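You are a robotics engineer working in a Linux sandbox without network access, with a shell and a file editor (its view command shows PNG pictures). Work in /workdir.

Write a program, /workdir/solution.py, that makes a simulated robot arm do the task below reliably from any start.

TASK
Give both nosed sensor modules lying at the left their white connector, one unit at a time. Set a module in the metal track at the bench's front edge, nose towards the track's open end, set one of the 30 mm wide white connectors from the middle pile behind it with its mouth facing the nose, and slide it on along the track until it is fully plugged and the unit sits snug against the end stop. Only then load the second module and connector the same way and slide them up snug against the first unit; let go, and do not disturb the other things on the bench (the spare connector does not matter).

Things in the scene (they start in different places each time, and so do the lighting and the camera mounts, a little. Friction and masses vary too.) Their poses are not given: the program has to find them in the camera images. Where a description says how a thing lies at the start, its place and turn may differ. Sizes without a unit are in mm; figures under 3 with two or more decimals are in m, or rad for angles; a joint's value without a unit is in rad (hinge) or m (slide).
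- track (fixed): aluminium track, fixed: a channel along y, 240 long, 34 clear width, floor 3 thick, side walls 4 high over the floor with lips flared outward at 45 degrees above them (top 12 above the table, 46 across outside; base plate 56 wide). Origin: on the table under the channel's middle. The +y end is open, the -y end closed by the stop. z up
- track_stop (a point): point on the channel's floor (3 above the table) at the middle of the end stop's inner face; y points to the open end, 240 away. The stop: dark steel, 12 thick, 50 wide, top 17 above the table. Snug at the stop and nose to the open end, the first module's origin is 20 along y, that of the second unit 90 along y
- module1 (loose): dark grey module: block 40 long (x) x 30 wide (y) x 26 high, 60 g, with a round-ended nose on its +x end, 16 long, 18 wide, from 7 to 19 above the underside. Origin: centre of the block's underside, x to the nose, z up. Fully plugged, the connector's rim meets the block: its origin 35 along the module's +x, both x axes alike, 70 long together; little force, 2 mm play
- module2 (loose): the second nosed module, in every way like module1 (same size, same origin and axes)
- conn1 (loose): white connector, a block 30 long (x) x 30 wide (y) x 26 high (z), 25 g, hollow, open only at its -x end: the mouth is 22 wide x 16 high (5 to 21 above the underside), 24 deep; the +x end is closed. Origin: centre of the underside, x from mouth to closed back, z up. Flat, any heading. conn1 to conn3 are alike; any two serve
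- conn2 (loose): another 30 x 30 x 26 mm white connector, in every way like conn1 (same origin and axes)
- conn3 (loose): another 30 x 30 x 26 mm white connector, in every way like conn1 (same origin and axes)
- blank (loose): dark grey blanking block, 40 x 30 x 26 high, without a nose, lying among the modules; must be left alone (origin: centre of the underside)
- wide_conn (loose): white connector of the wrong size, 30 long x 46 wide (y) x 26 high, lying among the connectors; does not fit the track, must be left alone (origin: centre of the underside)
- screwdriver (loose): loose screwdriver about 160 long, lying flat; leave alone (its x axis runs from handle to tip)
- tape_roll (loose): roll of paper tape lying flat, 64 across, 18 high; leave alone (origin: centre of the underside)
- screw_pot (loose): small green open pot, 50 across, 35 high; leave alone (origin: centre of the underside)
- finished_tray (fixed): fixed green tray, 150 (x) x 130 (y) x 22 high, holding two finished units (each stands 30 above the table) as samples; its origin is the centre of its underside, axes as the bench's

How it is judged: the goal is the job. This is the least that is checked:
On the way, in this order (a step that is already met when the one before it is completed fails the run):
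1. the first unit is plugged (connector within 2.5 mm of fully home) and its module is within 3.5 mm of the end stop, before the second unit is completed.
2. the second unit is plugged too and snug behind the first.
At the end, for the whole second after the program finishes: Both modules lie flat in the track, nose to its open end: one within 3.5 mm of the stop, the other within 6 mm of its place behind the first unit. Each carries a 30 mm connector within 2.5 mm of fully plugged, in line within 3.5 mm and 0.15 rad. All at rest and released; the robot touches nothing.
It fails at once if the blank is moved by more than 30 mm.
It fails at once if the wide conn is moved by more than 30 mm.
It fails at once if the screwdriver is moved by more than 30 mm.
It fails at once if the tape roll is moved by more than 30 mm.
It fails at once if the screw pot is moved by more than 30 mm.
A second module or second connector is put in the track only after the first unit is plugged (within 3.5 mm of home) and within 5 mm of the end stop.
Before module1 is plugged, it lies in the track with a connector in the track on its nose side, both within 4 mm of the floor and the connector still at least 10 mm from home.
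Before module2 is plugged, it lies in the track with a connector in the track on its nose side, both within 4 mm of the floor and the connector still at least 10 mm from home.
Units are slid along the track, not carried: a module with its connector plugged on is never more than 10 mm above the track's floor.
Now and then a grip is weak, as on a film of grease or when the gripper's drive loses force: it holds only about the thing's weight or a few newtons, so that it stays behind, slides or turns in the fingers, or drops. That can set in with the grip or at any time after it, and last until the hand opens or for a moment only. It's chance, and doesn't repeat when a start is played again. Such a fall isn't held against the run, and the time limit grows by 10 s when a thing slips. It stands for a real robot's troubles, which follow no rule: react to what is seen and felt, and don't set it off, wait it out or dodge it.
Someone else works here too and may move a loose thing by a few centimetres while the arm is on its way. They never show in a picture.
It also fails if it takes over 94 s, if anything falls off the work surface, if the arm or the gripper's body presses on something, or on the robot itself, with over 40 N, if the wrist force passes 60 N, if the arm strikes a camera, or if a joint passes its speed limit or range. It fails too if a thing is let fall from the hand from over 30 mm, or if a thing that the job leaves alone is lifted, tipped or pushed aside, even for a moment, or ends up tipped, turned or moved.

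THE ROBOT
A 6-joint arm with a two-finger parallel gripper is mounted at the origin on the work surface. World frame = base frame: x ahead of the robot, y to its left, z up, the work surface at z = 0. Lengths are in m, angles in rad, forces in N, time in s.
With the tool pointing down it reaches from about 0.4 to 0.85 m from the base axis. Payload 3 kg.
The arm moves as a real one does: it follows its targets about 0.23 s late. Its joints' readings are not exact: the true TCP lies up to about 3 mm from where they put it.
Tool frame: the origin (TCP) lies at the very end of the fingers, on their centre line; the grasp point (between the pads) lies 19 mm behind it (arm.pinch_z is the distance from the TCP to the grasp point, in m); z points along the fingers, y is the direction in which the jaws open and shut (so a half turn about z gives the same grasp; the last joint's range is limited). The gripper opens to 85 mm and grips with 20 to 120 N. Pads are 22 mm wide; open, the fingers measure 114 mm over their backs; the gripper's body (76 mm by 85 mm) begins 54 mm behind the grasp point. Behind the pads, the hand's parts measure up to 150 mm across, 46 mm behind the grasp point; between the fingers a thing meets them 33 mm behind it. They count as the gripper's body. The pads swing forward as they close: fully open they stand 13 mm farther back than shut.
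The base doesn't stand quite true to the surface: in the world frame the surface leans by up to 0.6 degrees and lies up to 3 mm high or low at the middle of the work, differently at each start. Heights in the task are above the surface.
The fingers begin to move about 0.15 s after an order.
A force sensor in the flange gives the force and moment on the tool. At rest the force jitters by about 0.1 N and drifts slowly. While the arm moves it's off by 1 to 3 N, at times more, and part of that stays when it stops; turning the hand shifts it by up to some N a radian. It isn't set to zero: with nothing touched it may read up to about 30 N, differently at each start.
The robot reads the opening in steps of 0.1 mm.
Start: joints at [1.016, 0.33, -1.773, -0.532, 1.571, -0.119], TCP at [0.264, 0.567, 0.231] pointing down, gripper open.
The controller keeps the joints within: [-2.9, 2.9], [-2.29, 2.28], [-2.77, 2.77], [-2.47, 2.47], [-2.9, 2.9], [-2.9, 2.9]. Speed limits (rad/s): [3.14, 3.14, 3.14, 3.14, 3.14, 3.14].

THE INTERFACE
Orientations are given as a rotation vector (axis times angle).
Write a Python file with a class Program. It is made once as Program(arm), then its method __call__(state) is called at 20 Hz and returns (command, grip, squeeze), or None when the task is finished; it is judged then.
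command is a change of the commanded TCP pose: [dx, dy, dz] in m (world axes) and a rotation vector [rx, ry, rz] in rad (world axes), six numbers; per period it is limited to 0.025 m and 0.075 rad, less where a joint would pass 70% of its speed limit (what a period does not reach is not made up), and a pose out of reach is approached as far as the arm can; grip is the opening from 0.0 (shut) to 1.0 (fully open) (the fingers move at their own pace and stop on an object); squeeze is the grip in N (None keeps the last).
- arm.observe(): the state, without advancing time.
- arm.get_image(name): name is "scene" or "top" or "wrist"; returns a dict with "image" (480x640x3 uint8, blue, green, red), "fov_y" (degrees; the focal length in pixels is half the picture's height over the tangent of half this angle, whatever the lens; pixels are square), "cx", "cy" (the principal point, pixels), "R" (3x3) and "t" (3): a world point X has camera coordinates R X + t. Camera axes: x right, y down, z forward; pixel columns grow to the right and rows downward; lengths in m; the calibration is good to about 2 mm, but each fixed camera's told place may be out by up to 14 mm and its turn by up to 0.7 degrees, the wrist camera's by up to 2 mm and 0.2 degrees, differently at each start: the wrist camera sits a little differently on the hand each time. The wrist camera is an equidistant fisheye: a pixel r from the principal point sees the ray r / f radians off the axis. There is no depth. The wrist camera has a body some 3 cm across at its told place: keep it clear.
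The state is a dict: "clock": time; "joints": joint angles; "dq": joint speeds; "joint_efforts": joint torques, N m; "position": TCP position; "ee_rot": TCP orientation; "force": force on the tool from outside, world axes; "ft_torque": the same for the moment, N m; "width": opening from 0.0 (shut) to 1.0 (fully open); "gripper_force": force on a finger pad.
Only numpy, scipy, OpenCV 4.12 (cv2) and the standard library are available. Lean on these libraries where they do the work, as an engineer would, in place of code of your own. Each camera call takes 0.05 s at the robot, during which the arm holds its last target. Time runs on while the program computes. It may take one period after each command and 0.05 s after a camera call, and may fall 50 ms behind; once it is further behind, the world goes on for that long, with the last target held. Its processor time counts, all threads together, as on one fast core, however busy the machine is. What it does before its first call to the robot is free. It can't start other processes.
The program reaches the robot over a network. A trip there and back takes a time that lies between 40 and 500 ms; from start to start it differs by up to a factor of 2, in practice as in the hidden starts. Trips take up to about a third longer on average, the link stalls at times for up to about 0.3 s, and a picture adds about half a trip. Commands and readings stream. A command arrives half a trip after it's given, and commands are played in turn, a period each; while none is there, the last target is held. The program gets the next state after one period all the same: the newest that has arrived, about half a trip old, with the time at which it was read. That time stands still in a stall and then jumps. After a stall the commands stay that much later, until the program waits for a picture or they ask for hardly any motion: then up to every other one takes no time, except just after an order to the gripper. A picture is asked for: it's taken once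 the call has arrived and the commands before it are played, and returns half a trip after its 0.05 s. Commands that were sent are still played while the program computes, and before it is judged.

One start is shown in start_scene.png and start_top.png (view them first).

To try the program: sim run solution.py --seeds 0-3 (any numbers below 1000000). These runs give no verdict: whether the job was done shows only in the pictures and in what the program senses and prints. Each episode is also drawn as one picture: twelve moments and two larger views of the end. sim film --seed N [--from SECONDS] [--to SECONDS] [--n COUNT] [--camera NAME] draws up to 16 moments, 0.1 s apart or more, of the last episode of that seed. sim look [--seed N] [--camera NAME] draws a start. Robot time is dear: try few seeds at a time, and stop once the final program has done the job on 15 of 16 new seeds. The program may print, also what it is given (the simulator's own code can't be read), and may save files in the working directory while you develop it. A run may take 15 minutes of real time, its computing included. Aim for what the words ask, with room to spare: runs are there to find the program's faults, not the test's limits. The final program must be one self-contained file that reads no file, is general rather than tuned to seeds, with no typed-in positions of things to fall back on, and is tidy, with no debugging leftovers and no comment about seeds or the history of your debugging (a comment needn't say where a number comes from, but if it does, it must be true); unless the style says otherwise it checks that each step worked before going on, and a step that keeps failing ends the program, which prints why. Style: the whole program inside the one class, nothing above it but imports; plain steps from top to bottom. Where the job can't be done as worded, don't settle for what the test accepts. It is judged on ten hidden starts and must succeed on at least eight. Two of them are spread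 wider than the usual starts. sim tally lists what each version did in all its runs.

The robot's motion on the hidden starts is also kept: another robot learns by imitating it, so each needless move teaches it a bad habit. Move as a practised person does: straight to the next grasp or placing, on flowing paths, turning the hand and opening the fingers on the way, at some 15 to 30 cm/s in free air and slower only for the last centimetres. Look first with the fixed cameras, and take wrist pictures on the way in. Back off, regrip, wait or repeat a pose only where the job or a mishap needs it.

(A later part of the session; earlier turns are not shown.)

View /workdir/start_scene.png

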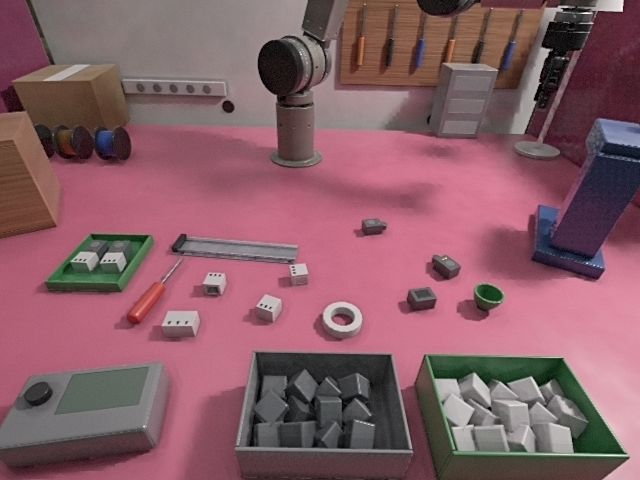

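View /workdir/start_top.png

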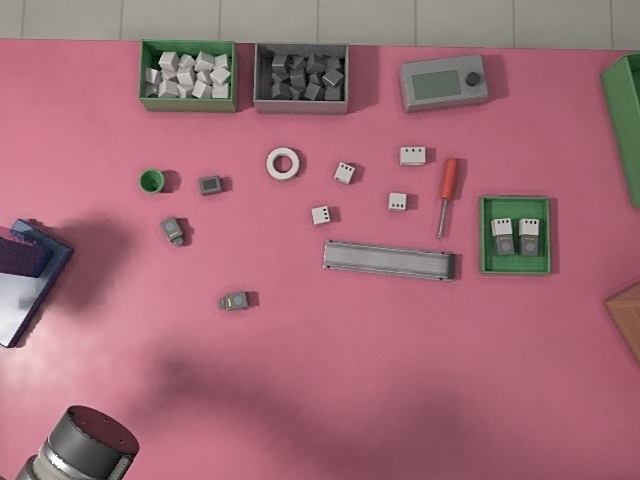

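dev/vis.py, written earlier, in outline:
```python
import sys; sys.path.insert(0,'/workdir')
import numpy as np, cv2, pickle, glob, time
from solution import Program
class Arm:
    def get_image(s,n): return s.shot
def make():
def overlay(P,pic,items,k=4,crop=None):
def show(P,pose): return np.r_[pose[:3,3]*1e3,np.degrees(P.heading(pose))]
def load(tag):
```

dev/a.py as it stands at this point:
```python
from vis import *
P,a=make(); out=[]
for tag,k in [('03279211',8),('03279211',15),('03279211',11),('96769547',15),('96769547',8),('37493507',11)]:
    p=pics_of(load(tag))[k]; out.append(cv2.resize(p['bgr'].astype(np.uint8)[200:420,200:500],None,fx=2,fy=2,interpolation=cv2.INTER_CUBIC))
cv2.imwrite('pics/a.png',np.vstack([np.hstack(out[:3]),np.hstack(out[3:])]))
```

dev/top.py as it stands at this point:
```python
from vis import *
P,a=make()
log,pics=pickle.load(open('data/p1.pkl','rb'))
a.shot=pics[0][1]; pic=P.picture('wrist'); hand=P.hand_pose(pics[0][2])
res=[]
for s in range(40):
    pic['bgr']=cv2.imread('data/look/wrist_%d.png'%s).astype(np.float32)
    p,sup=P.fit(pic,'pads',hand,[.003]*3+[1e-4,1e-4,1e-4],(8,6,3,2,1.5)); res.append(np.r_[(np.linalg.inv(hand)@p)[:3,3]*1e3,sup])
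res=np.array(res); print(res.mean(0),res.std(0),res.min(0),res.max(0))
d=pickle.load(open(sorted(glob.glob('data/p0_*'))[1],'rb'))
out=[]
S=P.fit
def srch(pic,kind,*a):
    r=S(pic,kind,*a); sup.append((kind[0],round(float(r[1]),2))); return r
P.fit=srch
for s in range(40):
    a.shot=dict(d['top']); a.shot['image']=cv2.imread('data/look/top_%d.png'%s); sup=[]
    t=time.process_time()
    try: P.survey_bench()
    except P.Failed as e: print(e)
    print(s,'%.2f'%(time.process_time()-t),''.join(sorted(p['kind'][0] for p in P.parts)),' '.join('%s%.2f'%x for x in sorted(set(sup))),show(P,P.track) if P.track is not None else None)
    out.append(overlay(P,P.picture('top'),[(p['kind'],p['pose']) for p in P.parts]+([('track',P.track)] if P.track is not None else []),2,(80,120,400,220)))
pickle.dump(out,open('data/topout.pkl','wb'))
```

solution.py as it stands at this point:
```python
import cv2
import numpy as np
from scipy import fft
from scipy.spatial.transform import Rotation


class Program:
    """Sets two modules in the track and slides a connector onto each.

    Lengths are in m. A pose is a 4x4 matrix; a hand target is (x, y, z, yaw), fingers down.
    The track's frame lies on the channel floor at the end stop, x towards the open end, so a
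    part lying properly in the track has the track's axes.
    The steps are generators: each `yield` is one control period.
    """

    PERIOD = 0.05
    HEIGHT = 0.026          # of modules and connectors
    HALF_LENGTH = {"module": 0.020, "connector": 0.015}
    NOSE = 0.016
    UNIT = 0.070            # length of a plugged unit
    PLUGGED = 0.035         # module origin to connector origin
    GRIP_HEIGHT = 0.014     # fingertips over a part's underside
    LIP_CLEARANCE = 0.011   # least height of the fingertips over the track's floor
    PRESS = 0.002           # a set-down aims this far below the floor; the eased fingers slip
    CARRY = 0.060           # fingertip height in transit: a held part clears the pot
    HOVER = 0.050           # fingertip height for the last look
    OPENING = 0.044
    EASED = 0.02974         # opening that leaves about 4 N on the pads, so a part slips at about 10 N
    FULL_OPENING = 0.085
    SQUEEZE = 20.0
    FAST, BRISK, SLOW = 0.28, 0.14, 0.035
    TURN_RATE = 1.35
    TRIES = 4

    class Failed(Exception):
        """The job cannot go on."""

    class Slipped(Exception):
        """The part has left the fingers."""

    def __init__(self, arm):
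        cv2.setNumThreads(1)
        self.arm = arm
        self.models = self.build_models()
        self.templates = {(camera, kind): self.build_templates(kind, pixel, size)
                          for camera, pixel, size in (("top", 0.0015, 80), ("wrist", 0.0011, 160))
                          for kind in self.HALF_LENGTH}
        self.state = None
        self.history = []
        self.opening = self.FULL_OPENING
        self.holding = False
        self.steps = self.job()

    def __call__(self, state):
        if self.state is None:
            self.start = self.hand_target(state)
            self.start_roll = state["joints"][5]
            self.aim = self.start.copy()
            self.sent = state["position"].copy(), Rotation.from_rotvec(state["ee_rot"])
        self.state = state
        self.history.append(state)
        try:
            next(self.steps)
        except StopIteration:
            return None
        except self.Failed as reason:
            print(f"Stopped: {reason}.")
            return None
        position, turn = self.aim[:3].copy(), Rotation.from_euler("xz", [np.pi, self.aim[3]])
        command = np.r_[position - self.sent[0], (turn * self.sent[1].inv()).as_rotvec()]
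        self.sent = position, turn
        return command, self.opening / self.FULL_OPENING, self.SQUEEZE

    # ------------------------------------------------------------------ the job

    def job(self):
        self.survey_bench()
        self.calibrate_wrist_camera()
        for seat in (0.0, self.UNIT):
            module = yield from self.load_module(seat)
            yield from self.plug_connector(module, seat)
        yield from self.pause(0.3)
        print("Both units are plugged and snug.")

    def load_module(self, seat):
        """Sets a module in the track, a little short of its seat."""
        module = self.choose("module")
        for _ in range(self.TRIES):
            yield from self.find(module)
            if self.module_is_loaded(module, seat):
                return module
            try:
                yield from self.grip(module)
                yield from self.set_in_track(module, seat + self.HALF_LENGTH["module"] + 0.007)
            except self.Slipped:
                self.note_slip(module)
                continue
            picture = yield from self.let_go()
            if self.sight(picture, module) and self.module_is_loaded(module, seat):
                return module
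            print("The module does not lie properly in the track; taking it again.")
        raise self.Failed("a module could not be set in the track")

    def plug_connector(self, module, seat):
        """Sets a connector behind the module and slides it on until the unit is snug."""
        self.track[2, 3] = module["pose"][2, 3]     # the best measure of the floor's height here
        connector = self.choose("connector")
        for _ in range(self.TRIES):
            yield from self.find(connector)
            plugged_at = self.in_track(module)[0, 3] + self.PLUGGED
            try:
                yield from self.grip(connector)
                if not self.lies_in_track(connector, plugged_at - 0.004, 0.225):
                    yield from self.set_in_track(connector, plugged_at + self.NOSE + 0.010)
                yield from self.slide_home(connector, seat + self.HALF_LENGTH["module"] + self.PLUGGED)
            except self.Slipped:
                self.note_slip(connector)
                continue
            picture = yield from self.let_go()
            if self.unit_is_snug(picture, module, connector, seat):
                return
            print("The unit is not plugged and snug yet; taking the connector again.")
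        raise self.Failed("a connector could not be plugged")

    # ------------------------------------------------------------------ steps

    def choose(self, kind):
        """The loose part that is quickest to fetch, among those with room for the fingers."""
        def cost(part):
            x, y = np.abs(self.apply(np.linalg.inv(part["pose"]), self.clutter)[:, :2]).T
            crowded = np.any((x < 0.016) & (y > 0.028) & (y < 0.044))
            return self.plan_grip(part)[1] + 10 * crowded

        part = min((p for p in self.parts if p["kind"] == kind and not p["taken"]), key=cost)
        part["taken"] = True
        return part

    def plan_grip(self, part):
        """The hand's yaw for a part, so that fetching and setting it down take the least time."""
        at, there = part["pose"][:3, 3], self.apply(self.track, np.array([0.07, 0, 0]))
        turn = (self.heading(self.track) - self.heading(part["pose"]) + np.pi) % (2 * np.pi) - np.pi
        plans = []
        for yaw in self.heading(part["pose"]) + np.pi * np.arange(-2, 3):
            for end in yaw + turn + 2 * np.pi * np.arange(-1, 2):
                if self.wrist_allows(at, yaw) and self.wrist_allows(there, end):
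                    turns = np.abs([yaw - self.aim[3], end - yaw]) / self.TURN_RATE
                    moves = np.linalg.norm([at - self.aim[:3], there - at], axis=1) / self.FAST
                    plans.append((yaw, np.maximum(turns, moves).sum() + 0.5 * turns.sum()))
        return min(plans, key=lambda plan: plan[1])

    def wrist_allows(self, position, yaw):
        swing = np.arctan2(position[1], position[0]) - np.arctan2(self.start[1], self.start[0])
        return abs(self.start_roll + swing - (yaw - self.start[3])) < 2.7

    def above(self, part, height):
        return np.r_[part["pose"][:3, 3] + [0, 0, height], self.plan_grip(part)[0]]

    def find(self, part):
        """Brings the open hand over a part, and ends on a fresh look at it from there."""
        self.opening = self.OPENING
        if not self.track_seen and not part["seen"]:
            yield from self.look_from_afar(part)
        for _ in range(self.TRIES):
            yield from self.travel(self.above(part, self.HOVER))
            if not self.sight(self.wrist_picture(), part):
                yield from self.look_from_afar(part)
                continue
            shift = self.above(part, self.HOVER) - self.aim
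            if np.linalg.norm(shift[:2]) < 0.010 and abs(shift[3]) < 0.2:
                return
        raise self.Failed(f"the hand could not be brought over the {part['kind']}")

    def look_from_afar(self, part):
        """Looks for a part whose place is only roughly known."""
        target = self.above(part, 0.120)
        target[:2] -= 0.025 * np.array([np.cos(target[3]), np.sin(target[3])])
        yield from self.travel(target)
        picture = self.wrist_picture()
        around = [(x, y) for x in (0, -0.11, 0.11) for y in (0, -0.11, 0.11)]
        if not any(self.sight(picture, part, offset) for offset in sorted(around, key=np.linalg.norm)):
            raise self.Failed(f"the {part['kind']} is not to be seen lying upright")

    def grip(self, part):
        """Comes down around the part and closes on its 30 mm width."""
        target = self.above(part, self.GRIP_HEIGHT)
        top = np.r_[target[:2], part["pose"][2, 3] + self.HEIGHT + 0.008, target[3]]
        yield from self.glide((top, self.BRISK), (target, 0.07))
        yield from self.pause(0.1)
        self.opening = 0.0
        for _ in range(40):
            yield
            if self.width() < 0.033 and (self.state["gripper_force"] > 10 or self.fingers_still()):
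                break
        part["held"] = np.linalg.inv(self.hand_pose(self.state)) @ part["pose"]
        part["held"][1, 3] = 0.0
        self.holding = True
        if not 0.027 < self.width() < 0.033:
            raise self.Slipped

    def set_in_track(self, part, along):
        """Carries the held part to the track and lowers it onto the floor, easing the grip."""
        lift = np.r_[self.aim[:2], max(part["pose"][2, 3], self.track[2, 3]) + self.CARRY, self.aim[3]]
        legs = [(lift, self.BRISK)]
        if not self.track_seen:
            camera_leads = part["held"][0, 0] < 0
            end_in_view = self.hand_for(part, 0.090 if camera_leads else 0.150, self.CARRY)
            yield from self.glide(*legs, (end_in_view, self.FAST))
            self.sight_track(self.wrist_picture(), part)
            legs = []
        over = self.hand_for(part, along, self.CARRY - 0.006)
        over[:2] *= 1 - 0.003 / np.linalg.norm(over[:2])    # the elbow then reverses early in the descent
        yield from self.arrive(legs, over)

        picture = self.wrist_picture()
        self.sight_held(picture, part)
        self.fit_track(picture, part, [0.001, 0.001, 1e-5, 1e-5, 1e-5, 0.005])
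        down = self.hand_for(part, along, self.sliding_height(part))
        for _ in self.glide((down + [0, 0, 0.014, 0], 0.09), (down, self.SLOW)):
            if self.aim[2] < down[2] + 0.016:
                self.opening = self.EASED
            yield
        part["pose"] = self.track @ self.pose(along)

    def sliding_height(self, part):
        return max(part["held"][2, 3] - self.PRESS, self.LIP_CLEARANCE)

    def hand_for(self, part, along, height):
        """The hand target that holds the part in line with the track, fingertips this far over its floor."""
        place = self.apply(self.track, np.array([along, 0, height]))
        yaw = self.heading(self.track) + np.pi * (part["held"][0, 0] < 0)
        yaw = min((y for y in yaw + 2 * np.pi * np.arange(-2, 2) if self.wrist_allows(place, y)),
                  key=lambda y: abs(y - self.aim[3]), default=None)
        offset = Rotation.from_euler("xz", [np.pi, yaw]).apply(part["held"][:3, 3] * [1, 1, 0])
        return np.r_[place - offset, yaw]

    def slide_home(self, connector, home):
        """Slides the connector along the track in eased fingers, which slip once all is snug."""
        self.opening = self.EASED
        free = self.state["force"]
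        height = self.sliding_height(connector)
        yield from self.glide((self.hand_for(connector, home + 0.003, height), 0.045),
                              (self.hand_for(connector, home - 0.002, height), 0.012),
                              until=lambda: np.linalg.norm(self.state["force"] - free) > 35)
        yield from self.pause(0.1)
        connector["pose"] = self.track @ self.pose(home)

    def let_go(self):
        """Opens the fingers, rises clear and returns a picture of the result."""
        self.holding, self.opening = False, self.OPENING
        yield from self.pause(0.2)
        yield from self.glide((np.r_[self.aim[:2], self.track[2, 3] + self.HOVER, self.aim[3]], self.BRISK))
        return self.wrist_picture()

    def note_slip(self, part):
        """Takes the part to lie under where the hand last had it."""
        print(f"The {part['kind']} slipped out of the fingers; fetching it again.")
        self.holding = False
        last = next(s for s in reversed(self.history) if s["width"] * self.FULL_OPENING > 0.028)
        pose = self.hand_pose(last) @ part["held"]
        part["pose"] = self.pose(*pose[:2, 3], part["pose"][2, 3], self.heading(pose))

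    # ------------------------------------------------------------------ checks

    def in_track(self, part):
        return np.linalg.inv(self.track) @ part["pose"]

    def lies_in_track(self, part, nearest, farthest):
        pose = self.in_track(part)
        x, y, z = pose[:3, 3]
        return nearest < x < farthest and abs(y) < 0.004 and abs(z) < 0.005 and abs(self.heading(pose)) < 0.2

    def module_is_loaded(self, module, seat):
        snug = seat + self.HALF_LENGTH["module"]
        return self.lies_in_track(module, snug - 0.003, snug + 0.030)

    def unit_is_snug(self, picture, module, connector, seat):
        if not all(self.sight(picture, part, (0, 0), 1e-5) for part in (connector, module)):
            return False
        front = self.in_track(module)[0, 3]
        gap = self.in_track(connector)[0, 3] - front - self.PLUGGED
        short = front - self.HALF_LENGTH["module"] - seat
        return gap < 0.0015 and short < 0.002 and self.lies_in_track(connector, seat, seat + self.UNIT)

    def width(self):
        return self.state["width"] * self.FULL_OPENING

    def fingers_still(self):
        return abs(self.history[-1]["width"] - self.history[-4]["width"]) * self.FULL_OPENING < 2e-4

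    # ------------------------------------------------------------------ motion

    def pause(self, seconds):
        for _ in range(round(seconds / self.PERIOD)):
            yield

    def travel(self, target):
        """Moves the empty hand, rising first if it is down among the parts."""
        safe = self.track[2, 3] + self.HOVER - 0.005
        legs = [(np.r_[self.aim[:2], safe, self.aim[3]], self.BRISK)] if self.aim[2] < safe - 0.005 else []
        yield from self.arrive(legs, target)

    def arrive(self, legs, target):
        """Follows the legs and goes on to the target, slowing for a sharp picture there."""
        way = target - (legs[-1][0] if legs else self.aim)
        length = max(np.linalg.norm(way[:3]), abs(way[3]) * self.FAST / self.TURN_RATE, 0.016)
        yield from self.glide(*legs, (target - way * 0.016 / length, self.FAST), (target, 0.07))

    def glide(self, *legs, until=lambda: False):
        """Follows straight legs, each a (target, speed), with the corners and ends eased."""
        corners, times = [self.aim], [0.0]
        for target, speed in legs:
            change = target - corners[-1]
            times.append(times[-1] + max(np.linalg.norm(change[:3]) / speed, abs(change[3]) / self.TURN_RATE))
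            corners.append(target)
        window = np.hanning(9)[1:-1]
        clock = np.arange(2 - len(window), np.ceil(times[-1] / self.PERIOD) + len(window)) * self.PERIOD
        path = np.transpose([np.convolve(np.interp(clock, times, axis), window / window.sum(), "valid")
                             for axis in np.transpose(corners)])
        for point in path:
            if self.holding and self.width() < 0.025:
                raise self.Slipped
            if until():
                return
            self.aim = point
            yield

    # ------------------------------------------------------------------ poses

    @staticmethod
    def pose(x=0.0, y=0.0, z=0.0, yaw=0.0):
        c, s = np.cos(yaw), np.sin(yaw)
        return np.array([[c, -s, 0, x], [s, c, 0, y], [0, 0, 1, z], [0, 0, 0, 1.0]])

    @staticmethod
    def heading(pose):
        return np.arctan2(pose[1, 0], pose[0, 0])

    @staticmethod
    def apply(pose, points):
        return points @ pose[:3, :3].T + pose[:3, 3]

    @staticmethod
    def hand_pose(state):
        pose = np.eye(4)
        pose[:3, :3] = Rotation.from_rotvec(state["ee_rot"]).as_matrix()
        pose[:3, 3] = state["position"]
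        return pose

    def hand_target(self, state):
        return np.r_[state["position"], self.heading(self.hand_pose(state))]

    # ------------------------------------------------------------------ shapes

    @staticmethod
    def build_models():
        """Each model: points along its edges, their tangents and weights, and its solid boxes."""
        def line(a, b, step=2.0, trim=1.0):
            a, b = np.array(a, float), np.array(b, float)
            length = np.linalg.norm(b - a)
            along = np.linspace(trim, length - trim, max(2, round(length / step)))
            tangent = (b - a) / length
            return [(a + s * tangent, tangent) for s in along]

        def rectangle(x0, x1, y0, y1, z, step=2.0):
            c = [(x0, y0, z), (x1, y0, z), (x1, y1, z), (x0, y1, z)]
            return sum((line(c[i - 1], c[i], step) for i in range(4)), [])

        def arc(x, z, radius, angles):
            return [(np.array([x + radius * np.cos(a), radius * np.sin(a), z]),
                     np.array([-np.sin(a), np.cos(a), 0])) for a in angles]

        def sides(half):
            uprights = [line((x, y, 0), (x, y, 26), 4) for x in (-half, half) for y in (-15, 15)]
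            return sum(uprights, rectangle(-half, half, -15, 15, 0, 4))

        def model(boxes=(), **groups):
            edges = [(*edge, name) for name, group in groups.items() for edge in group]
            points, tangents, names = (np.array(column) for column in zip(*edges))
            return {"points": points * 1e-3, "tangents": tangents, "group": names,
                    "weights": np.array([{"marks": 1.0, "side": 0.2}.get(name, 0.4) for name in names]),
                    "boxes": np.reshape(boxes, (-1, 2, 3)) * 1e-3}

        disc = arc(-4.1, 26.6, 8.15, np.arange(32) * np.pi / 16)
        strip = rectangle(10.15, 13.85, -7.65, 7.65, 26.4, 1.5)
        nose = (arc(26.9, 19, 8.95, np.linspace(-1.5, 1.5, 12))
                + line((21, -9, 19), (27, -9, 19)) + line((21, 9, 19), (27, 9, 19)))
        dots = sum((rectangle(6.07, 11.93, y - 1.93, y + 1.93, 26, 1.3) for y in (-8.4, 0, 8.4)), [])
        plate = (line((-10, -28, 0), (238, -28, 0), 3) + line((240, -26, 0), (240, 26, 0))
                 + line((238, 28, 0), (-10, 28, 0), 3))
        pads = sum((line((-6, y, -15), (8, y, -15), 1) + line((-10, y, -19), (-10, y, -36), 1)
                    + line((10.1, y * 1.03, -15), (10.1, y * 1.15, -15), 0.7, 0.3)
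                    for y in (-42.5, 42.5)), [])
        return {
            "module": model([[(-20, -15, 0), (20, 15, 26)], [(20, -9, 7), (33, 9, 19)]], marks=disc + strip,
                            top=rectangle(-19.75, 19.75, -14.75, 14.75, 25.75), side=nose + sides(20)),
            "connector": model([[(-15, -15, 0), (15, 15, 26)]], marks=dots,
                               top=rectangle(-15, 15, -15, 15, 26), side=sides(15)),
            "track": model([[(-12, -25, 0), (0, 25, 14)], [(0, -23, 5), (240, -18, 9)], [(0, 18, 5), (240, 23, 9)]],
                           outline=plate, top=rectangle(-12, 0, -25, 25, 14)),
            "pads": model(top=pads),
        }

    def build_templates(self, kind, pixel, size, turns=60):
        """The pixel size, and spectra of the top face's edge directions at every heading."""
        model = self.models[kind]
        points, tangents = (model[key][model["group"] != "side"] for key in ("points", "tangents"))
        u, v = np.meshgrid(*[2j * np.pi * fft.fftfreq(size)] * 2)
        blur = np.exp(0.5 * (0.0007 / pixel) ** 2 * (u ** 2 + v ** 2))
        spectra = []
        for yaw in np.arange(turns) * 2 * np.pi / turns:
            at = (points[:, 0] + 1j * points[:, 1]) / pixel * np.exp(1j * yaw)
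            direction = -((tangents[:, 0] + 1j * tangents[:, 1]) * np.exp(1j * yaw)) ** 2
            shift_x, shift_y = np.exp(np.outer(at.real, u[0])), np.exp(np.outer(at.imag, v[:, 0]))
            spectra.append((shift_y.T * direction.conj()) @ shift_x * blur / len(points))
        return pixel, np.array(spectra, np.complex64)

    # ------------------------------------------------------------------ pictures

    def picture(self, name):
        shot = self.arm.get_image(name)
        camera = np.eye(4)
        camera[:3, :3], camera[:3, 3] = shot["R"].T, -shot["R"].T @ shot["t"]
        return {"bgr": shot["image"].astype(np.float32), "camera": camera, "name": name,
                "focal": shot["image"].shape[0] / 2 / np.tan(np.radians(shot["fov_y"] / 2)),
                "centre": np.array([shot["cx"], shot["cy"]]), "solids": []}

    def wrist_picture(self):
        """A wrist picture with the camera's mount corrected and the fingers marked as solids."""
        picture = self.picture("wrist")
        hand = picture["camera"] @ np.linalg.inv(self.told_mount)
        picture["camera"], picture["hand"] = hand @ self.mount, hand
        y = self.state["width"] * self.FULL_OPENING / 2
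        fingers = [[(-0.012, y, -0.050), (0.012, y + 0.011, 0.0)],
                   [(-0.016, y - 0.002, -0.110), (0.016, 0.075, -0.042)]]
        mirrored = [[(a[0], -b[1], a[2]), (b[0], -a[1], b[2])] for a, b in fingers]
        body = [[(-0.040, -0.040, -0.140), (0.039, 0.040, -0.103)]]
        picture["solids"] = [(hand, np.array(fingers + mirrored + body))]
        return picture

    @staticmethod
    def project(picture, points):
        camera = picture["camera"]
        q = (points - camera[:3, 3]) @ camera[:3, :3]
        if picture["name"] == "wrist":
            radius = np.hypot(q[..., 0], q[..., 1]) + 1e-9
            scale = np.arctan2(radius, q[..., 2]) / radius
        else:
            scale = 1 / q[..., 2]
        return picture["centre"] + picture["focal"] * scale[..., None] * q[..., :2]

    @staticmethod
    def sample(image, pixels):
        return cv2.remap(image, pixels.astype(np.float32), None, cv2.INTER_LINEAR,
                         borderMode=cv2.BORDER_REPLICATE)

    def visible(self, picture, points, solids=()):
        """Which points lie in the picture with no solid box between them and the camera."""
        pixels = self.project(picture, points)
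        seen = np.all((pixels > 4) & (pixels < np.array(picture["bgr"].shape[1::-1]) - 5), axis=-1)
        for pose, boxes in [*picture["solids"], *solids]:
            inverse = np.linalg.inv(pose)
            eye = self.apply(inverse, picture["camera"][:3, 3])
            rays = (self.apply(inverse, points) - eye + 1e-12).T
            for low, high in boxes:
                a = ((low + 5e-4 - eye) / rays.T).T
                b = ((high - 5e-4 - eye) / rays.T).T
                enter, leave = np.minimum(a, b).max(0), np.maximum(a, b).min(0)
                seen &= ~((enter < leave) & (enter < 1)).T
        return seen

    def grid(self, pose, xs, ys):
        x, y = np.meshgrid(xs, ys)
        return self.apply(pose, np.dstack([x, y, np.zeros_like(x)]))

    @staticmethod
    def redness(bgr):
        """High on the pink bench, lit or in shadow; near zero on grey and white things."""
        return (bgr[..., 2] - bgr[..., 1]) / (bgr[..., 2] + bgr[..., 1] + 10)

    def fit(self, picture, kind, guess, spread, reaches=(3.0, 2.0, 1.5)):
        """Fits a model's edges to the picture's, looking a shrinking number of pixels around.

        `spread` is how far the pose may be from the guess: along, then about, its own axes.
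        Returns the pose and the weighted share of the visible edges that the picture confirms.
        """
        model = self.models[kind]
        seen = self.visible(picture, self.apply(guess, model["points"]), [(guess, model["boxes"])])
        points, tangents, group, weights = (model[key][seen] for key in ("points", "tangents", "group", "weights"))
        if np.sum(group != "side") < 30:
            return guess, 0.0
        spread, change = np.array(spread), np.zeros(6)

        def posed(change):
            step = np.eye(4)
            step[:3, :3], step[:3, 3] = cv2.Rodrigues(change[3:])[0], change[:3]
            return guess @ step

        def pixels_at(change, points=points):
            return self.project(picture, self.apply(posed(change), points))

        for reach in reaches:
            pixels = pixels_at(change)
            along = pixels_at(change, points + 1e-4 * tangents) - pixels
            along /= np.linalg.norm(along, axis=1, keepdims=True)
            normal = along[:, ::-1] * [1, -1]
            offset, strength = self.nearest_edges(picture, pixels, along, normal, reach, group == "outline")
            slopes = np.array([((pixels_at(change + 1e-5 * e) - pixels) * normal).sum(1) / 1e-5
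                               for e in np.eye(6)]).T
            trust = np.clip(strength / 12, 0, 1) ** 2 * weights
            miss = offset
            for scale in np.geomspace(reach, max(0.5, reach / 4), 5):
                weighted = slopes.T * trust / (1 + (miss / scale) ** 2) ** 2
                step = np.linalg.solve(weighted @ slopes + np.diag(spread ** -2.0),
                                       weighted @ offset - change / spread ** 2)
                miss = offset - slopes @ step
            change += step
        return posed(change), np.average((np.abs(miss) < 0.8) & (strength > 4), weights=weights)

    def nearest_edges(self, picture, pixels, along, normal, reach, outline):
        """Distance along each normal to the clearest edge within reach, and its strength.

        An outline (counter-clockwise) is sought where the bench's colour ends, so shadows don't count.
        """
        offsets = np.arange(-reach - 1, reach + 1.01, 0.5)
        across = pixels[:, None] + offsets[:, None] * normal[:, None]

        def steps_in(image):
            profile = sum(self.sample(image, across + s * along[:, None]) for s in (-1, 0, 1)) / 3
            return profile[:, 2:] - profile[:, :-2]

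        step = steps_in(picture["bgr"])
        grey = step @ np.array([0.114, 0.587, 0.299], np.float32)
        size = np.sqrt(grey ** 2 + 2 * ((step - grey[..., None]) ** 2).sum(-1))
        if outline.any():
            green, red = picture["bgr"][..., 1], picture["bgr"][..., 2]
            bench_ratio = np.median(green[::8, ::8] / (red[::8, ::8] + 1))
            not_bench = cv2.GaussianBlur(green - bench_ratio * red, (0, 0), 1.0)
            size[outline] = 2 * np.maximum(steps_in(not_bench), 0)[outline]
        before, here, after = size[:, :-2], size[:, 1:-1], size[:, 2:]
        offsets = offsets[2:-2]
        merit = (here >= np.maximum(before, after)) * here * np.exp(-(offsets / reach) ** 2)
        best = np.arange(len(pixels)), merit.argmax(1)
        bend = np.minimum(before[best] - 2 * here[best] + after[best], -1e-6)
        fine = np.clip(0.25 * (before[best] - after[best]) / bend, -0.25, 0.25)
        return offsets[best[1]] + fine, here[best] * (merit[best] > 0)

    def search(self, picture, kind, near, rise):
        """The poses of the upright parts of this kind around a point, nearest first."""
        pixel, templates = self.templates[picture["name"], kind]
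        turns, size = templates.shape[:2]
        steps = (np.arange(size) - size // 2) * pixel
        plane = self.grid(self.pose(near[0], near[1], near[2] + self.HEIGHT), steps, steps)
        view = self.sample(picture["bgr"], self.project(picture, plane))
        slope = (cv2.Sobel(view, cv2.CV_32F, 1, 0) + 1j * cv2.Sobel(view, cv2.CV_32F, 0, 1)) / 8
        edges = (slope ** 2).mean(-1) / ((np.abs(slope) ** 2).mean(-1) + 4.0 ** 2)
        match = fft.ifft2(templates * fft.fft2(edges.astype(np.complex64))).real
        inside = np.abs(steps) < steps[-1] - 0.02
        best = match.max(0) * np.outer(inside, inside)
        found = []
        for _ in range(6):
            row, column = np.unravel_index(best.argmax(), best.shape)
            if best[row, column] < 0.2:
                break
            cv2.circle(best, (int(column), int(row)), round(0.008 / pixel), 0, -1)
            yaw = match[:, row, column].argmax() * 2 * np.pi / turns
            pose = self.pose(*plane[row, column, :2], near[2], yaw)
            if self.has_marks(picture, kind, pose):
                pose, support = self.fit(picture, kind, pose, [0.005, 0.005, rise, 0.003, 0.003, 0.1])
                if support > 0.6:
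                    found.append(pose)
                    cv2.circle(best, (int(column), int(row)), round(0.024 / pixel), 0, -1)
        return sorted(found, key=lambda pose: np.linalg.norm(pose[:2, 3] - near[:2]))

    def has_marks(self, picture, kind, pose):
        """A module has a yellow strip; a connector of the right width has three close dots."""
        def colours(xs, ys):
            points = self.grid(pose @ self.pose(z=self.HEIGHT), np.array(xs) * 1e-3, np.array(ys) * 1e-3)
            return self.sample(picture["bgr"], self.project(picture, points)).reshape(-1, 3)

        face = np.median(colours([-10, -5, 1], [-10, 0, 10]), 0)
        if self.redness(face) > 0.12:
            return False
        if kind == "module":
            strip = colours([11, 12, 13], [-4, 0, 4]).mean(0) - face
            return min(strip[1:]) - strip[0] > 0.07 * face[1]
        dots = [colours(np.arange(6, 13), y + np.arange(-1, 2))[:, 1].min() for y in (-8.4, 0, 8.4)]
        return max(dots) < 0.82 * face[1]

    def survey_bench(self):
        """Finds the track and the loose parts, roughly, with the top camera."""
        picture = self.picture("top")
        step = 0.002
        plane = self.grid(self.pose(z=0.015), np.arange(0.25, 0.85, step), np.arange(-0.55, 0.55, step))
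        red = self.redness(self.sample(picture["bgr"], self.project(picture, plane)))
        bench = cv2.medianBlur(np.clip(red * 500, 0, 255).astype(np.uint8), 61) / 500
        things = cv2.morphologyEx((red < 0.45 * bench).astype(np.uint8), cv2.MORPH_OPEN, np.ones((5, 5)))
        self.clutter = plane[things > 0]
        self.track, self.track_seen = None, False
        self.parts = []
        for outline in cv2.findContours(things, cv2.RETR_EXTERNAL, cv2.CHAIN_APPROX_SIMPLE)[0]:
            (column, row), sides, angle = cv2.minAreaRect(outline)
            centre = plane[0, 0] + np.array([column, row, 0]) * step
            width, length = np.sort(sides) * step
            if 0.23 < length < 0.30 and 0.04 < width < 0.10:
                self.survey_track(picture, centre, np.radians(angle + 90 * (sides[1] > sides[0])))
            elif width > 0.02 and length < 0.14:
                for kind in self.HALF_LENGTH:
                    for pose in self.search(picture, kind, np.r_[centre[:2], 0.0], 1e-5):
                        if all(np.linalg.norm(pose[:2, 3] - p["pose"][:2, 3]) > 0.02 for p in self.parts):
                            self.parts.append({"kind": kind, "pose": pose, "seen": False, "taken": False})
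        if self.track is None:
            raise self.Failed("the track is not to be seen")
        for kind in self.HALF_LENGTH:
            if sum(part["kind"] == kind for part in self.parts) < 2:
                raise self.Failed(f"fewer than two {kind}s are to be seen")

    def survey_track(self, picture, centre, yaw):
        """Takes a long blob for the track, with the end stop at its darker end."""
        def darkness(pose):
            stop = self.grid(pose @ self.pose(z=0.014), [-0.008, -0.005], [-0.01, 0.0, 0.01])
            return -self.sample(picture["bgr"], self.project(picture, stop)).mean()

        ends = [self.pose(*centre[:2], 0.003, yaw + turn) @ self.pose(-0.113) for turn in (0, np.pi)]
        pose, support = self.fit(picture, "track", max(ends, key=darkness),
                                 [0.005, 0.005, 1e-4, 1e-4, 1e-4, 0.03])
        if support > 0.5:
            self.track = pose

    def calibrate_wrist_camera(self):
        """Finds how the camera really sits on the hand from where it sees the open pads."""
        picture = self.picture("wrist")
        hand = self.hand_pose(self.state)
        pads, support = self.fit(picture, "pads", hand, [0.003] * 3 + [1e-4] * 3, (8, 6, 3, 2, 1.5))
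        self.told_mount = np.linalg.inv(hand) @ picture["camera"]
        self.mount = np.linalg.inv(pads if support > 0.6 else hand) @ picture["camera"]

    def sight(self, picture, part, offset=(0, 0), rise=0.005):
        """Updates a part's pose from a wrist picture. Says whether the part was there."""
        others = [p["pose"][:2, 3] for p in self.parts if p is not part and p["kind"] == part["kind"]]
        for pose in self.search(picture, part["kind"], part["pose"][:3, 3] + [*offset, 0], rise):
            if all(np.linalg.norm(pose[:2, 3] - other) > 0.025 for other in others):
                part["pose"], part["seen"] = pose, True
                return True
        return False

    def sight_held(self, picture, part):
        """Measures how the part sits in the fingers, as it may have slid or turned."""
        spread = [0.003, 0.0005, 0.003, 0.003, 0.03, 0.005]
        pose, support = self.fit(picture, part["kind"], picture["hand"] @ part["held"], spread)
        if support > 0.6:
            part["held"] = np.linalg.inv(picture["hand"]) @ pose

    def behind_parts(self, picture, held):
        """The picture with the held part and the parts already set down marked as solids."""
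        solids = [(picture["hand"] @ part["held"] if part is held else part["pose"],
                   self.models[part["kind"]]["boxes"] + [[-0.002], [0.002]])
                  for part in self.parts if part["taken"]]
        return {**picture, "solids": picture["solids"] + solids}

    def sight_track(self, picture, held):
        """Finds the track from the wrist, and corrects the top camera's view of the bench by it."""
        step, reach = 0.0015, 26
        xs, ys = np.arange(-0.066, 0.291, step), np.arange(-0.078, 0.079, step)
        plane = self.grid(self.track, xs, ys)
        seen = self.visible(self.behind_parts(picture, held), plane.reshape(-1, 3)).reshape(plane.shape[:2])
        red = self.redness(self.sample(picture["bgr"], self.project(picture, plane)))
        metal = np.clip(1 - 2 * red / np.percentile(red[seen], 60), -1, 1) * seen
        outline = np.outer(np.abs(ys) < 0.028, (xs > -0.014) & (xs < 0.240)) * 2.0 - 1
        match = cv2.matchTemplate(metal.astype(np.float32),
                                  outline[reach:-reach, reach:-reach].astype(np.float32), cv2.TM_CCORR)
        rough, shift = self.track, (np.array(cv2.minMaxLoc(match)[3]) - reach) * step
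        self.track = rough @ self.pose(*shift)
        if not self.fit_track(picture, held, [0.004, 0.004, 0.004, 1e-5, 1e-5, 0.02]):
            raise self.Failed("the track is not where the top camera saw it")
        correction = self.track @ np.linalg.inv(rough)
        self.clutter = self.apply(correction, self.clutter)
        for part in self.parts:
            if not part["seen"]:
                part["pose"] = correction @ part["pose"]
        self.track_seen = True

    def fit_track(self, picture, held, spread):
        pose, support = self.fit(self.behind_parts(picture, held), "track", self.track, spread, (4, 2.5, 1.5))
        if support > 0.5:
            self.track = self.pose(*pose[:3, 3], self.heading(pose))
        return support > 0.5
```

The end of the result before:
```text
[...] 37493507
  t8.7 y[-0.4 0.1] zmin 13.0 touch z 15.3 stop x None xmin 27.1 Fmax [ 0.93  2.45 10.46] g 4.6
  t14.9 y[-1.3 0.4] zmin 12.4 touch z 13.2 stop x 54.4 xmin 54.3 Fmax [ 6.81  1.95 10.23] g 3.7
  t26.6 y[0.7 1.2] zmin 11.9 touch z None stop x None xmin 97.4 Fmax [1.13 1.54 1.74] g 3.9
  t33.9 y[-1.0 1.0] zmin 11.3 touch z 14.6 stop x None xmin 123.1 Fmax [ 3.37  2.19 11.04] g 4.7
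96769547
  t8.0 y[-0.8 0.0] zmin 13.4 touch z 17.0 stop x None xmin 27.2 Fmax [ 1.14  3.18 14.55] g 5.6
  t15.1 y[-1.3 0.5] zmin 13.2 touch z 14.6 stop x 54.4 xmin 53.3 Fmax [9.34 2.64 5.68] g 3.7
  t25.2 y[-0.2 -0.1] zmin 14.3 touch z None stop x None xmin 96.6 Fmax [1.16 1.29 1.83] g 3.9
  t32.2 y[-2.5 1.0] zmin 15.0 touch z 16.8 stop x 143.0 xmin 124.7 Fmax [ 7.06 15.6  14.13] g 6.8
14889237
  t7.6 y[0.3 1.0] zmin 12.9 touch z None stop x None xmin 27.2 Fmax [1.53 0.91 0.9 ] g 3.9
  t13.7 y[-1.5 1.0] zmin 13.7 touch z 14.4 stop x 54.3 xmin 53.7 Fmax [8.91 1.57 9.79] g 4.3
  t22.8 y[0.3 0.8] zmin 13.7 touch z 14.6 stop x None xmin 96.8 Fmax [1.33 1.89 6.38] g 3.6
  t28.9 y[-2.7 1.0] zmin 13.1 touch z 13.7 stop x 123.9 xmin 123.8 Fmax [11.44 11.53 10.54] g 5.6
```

```bash
cd /workdir; cat > dev/a.py <<'E'
from vis import *
P,a=make(); p=pics_of(load('37493507'))[11]; print([(f[0],f[3][1]) for f in p['fits']])
H=P.has_marks
def h(pic,kind,pose):
    pts=lambda xs,ys:P.sample(pic['bgr'],P.project(pic,P.grid(pose@P.pose(z=.026),np.array(xs)*1e-3,np.array(ys)*1e-3))).reshape(-1,3)
    r=H(pic,kind,pose); print(show(P,pose),r,np.median(pts([-10,-5,1],[-10,0,10]),0),pts([11,12,13],[-4,0,4]).mean(0)); return r
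P.has_marks=h
P.search(p,'module',np.array([.604,.224,-.005]),.005)
cv2.imwrite('pics/a.png',cv2.resize(p['bgr'].astype(np.uint8)[180:400,200:500],None,fx=3,fy=3,interpolation=cv2.INTER_CUBIC))
E
python3 dev/a.py
```

View /workdir/pics/a.png

View /workdir/pics/film_14_4.png

```text
[('module', np.float64(0.89171974522293)), ('module', np.float64(0.5053995680345572))]
[605.1 221.8  -5.  150. ] True [109.27 106.31 104.27] [ 88.19 120.68 141.64]
[583.1 232.8  -5.  -24. ] True [103.86  97.28 102.5 ] [ 91.12 121.38 140.91]
[575.4 237.2  -5.  156. ] False [102.76  95.33  97.94] [129.95 108.44 182.9 ]
[645.8 209.7  -5.  -18. ] False [145.2  122.2  201.77] [139.66 117.78 194.59]
[604.  161.3  -5.  156. ] False [52.6  49.6  51.09] [ 86.49  72.09 122.94]
[ 624.9  187.7   -5.  -126. ] False [146.43 123.77 203.77] [128.89 109.76 178.96]
```

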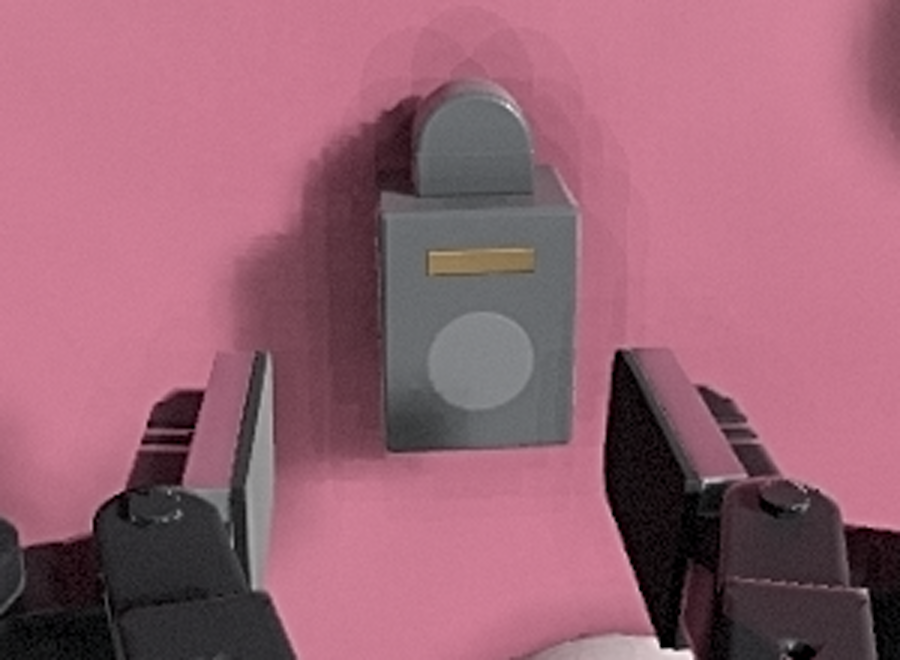

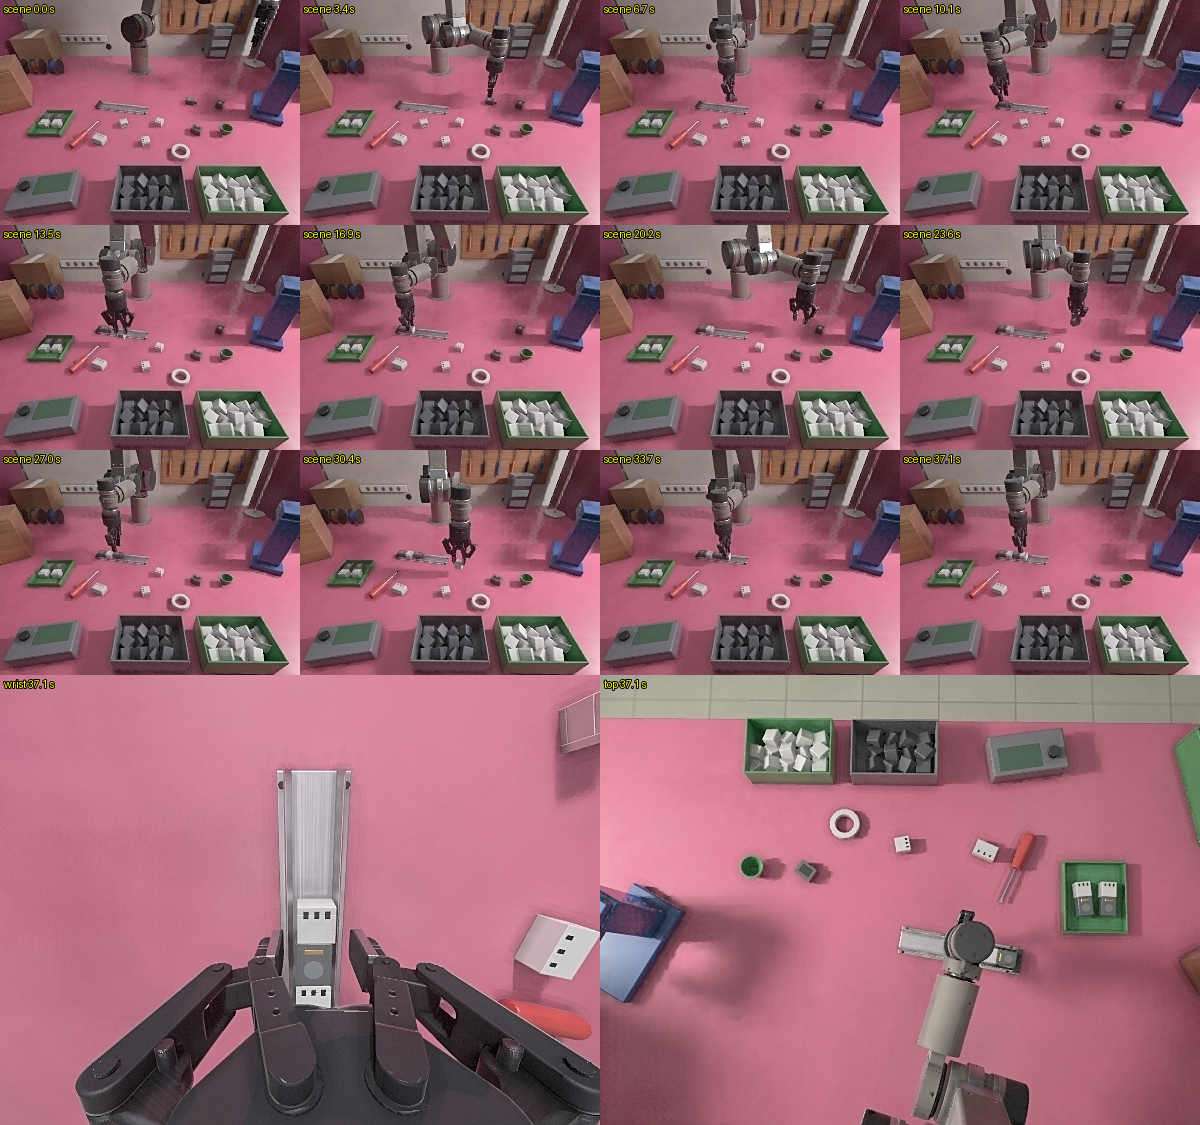

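```bash
cd /workdir; cat > dev/ed.py <<'E'
s=open('/workdir/solution.py').read()
def rep(a,b):
    global s
    assert s.count(a)==1,(s.count(a),a); s=s.replace(a,b)
def block(a,b,new):
    global s
    i=s.index(a); j=s.index(b,i); s=s[:i]+new+s[j:]
def save(): open('/workdir/solution.py','w').write(s)
E
cd dev; python3 - <<'E'
from ed import *
rep("round(0.024 / pixel)","round(0.028 / pixel)")
rep("if support > 0.6:\n                    found","if support > 0.72:\n                    found")
rep("> 0.02 for p in self.parts","> 0.028 for p in self.parts")
rep("GRIP_HEIGHT = 0.014 ","GRIP_HEIGHT = 0.0142"); rep("PRESS = 0.002 ","PRESS = 0.0025")
rep('''        self.track[2, 3] = module["pose"][2, 3]     # the best measure of the floor's height here\n''','''        self.note_floor(module["pose"][2, 3])\n''')
rep('''    def note_slip(''','''    def note_floor(self, height):
        """Adds a measure of the height of the track's floor."""
        self.floor_heights.append(height)
        self.track[2, 3] = np.mean(self.floor_heights)

    def note_slip(''')
rep("        self.history = []\n","        self.history = []\n        self.floor_heights = []\n")
rep('''        if not self.fit_track(picture, held, [0.004, 0.004, 0.004, 1e-5, 1e-5, 0.02]):
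            raise self.Failed("the track is not where the top camera saw it")
''','''        if not self.fit_track(picture, held, [0.004, 0.004, 0.004, 1e-5, 1e-5, 0.02]):
            raise self.Failed("the track is not where the top camera saw it")
        self.note_floor(self.track[2, 3])
''')
rep("[0.001, 0.001, 1e-5, 1e-5, 1e-5, 0.005]","[0.001, 0.001, 0.002, 1e-5, 1e-5, 0.005]")
rep("self.track = self.pose(*pose[:3, 3], self.heading(pose))","""floor = self.track[2, 3] if self.floor_heights else pose[2, 3]
            self.track = self.pose(*pose[:2, 3], floor, self.heading(pose))""")
rep('''        over = self.hand_for(part, along, self.CARRY - 0.006)
        over[:2] *= 1 - 0.003 / np.linalg.norm(over[:2])    # the elbow then reverses early in the descent
''','''        # Starting a little inward makes the elbow, which sticks on reversing, reverse high up.
        over = self.inward(self.hand_for(part, along, self.CARRY - 0.006), 0.003)
''')
block("        yield from self.glide((self.hand_for(connector, home + 0.003","        yield from self.pause(0.1)\n        connector",'''        # Sticking joints make a slow slide stray outward by a millimetre or two.
        near, past = (self.inward(self.hand_for(connector, home + extra, height), 0.0007)
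                      for extra in (0.003, -0.003))
        yield from self.glide((near, 0.045), (past, 0.014),
                              until=lambda: np.linalg.norm(self.state["force"] - free) > 35)
''')
rep('''    def hand_target(self''','''    @staticmethod
    def inward(target, distance):
        """The hand target, shifted towards the robot's base."""
        return target - np.r_[target[:2] * distance / np.linalg.norm(target[:2]), 0, 0]

    def hand_target(self''')
save()
E
cd ..; python3 dev/top.py | cut -c1-130
```

```text
[-0.02 -0.22 -0.08  0.96] [0.88 0.76 0.82 0.04] [-1.41 -1.93 -1.53  0.89] [1.86 1.16 1.92 1.  ]
0 0.16 cccmm c0.92 c0.98 c1.00 m0.96 m0.98 t0.91 [ 405.22 -218.85    3.     78.47]
1 0.20 cccmm c0.49 c0.93 c0.97 c0.98 m0.47 m0.51 m0.92 m0.96 t0.77 [ 499.87 -102.92    3.    100.69]
2 0.19 cccmm c0.49 c0.52 c0.64 c0.92 c0.96 c1.00 m0.51 m0.97 m0.98 t0.75 [ 423.08 -163.97    3.     78.84]
3 0.16 cccmm c0.90 c0.91 c0.99 m0.94 m0.96 t0.78 [ 431.75 -266.35    3.     89.7 ]
4 0.18 cccmm c0.51 c0.90 c0.95 c1.00 m0.95 m0.96 t0.85 [ 421.67 -188.8     3.     78.74]
5 0.20 cccmm c0.43 c0.48 c0.94 c0.98 c0.99 m0.39 m0.93 m0.94 t0.57 [442.34 -97.57   3.    85.56]
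6 0.21 cccmm c0.29 c0.55 c0.94 c0.96 m0.61 m0.95 m0.97 t0.70 [ 446.09 -173.06    3.     85.95]
7 0.19 cccmm c0.45 c0.46 c0.48 c0.93 c0.98 c0.99 m0.95 m0.97 t0.68 [ 462.02 -130.42    3.     81.44]
8 0.17 cccmm c0.57 c0.91 c0.93 c0.99 m0.94 m0.98 t0.94 [ 466.23 -130.44    3.     94.4 ]
the track is not to be seen
9 0.22 cccmm c0.47 c0.56 c0.62 c0.93 c0.98 m0.51 m0.91 m0.96 t0.43 None
10 0.17 cccmm c0.91 c0.96 c0.98 m0.96 t0.59 [ 448.75 -131.7     3.     79.47]
11 0.18 cccmm c0.44 c0.51 c0.92 c0.97 c0.98 m0.91 m0.97 t0.70 [ 448.18 -202.39    3.     78.86]
12 0.20 cccmm c0.48 c0.96 c0.98 c0.99 m0.38 m0.44 m0.46 m0.95 t0.58 [ 472.53 -194.2     3.     81.48]
13 0.21 cccmm c0.31 c0.52 c0.90 c0.95 c0.98 m0.52 m0.55 m0.96 m0.97 t0.59 [ 461.27 -174.71    3.     84.33]
14 0.24 cccmm c0.35 c0.91 c0.93 c0.95 m0.51 m0.95 t0.64 [ 471.24 -166.05    3.     96.35]
15 0.25 cccmm c0.99 m0.91 m0.95 t0.56 [ 488.68 -135.79    3.     78.04]
16 0.18 cccmm c0.48 c0.51 c0.91 c0.93 c0.94 m0.93 m0.96 t0.65 [ 471.16 -202.16    3.     86.96]
17 0.19 cccmm c0.41 c0.46 c0.94 c0.97 m0.95 t0.69 [ 462.03 -167.94    3.     85.14]
18 0.19 cccmm c0.45 c0.96 c0.97 c0.98 m0.50 m0.92 m0.97 t0.64 [ 489.82 -106.59    3.     78.45]
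19 0.20 cccmm c0.96 c0.98 c1.00 m0.93 m0.95 t0.81 [ 391.   -193.91    3.     79.24]
20 0.17 cccmm c0.55 c0.95 c0.96 c0.97 m0.96 m0.97 t0.70 [ 483.67 -155.55    3.     89.95]
21 0.20 cccmm c0.44 c0.48 c0.97 c1.00 m0.95 m1.00 t0.81 [453.89 -99.08   3.    80.85]
22 0.20 cccmm c0.38 c0.49 c0.93 c0.98 m0.53 m0.96 t0.76 [ 429.04 -315.61    3.     93.21]
the track is not to be seen
23 0.21 cccmm c0.24 c0.45 c0.91 c0.92 c0.93 m0.94 m0.99 t0.50 None
24 0.17 cccmm c0.91 c0.97 m0.95 m0.98 t0.76 [ 440.55 -177.13    3.     87.99]
25 0.21 cccmm c0.39 c0.46 c0.56 c0.96 c0.98 c0.99 m0.49 m0.92 m0.95 t0.56 [ 439.63 -257.36    3.     87.91]
the track is not to be seen
26 0.20 cccmm c0.48 c0.52 c0.95 c0.96 c0.98 m0.58 m0.93 m0.98 t0.47 None
27 0.20 cccmm c0.89 c0.97 c0.98 m0.95 m0.97 t0.59 [ 436.37 -134.26    3.     84.01]
28 0.18 cccmm c0.95 c0.96 c1.00 m0.96 m0.97 t0.58 [ 516.36 -108.65    3.     78.05]
29 0.20 cccmm c0.49 c0.60 c0.90 c0.94 m0.93 m0.95 t0.93 [ 420.7  -189.46    3.     85.05]
30 0.25 cccmm c0.35 c0.40 c0.44 c0.48 c0.98 c0.99 m0.50 m0.52 m0.95 m0.96 t0.69 [ 498.37 -156.01    3.     92.72]
31 0.20 cccmm c0.46 c0.57 c0.97 c0.98 m0.97 m0.98 t0.04 t0.67 [ 393.17 -240.54    3.     87.56]
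32 0.18 cccmm c0.41 c0.97 c0.99 c1.00 m0.98 m0.99 t0.93 [ 480.38 -165.5     3.     86.49]
33 0.19 cccmm c0.38 c0.44 c0.97 c1.00 m0.98 m0.99 t0.86 [ 429.58 -114.98    3.     82.3 ]
34 0.19 cccmm c0.45 c0.90 c0.97 c0.98 m0.94 m0.95 t0.70 [ 466.07 -138.41    3.     91.66]
35 0.21 cccmm c0.26 c0.46 c0.97 c0.98 c1.00 m0.96 m0.97 t0.65 [ 448.55 -171.25    3.    100.39]
36 0.17 cccmm c0.40 c0.52 c0.94 c0.97 c0.98 m0.96 m0.97 t0.87 [ 441.74 -156.09    3.     86.37]
37 0.20 cccmm c0.41 c0.44 c0.52 c0.64 c0.97 c0.98 c1.00 m0.59 m0.94 m0.95 t0.74 [ 557.88 -144.99    3.     95.05]
38 0.20 cccmm c0.36 c0.42 c0.46 c0.96 c0.97 c1.00 m0.50 m0.93 m0.94 t0.53 [ 481.8  -212.27    3.     91.98]
39 0.21 cccmm c0.47 c0.51 c0.90 c0.98 c1.00 m0.96 m0.97 t0.69 [496.5  -97.52   3.    85.38]
```

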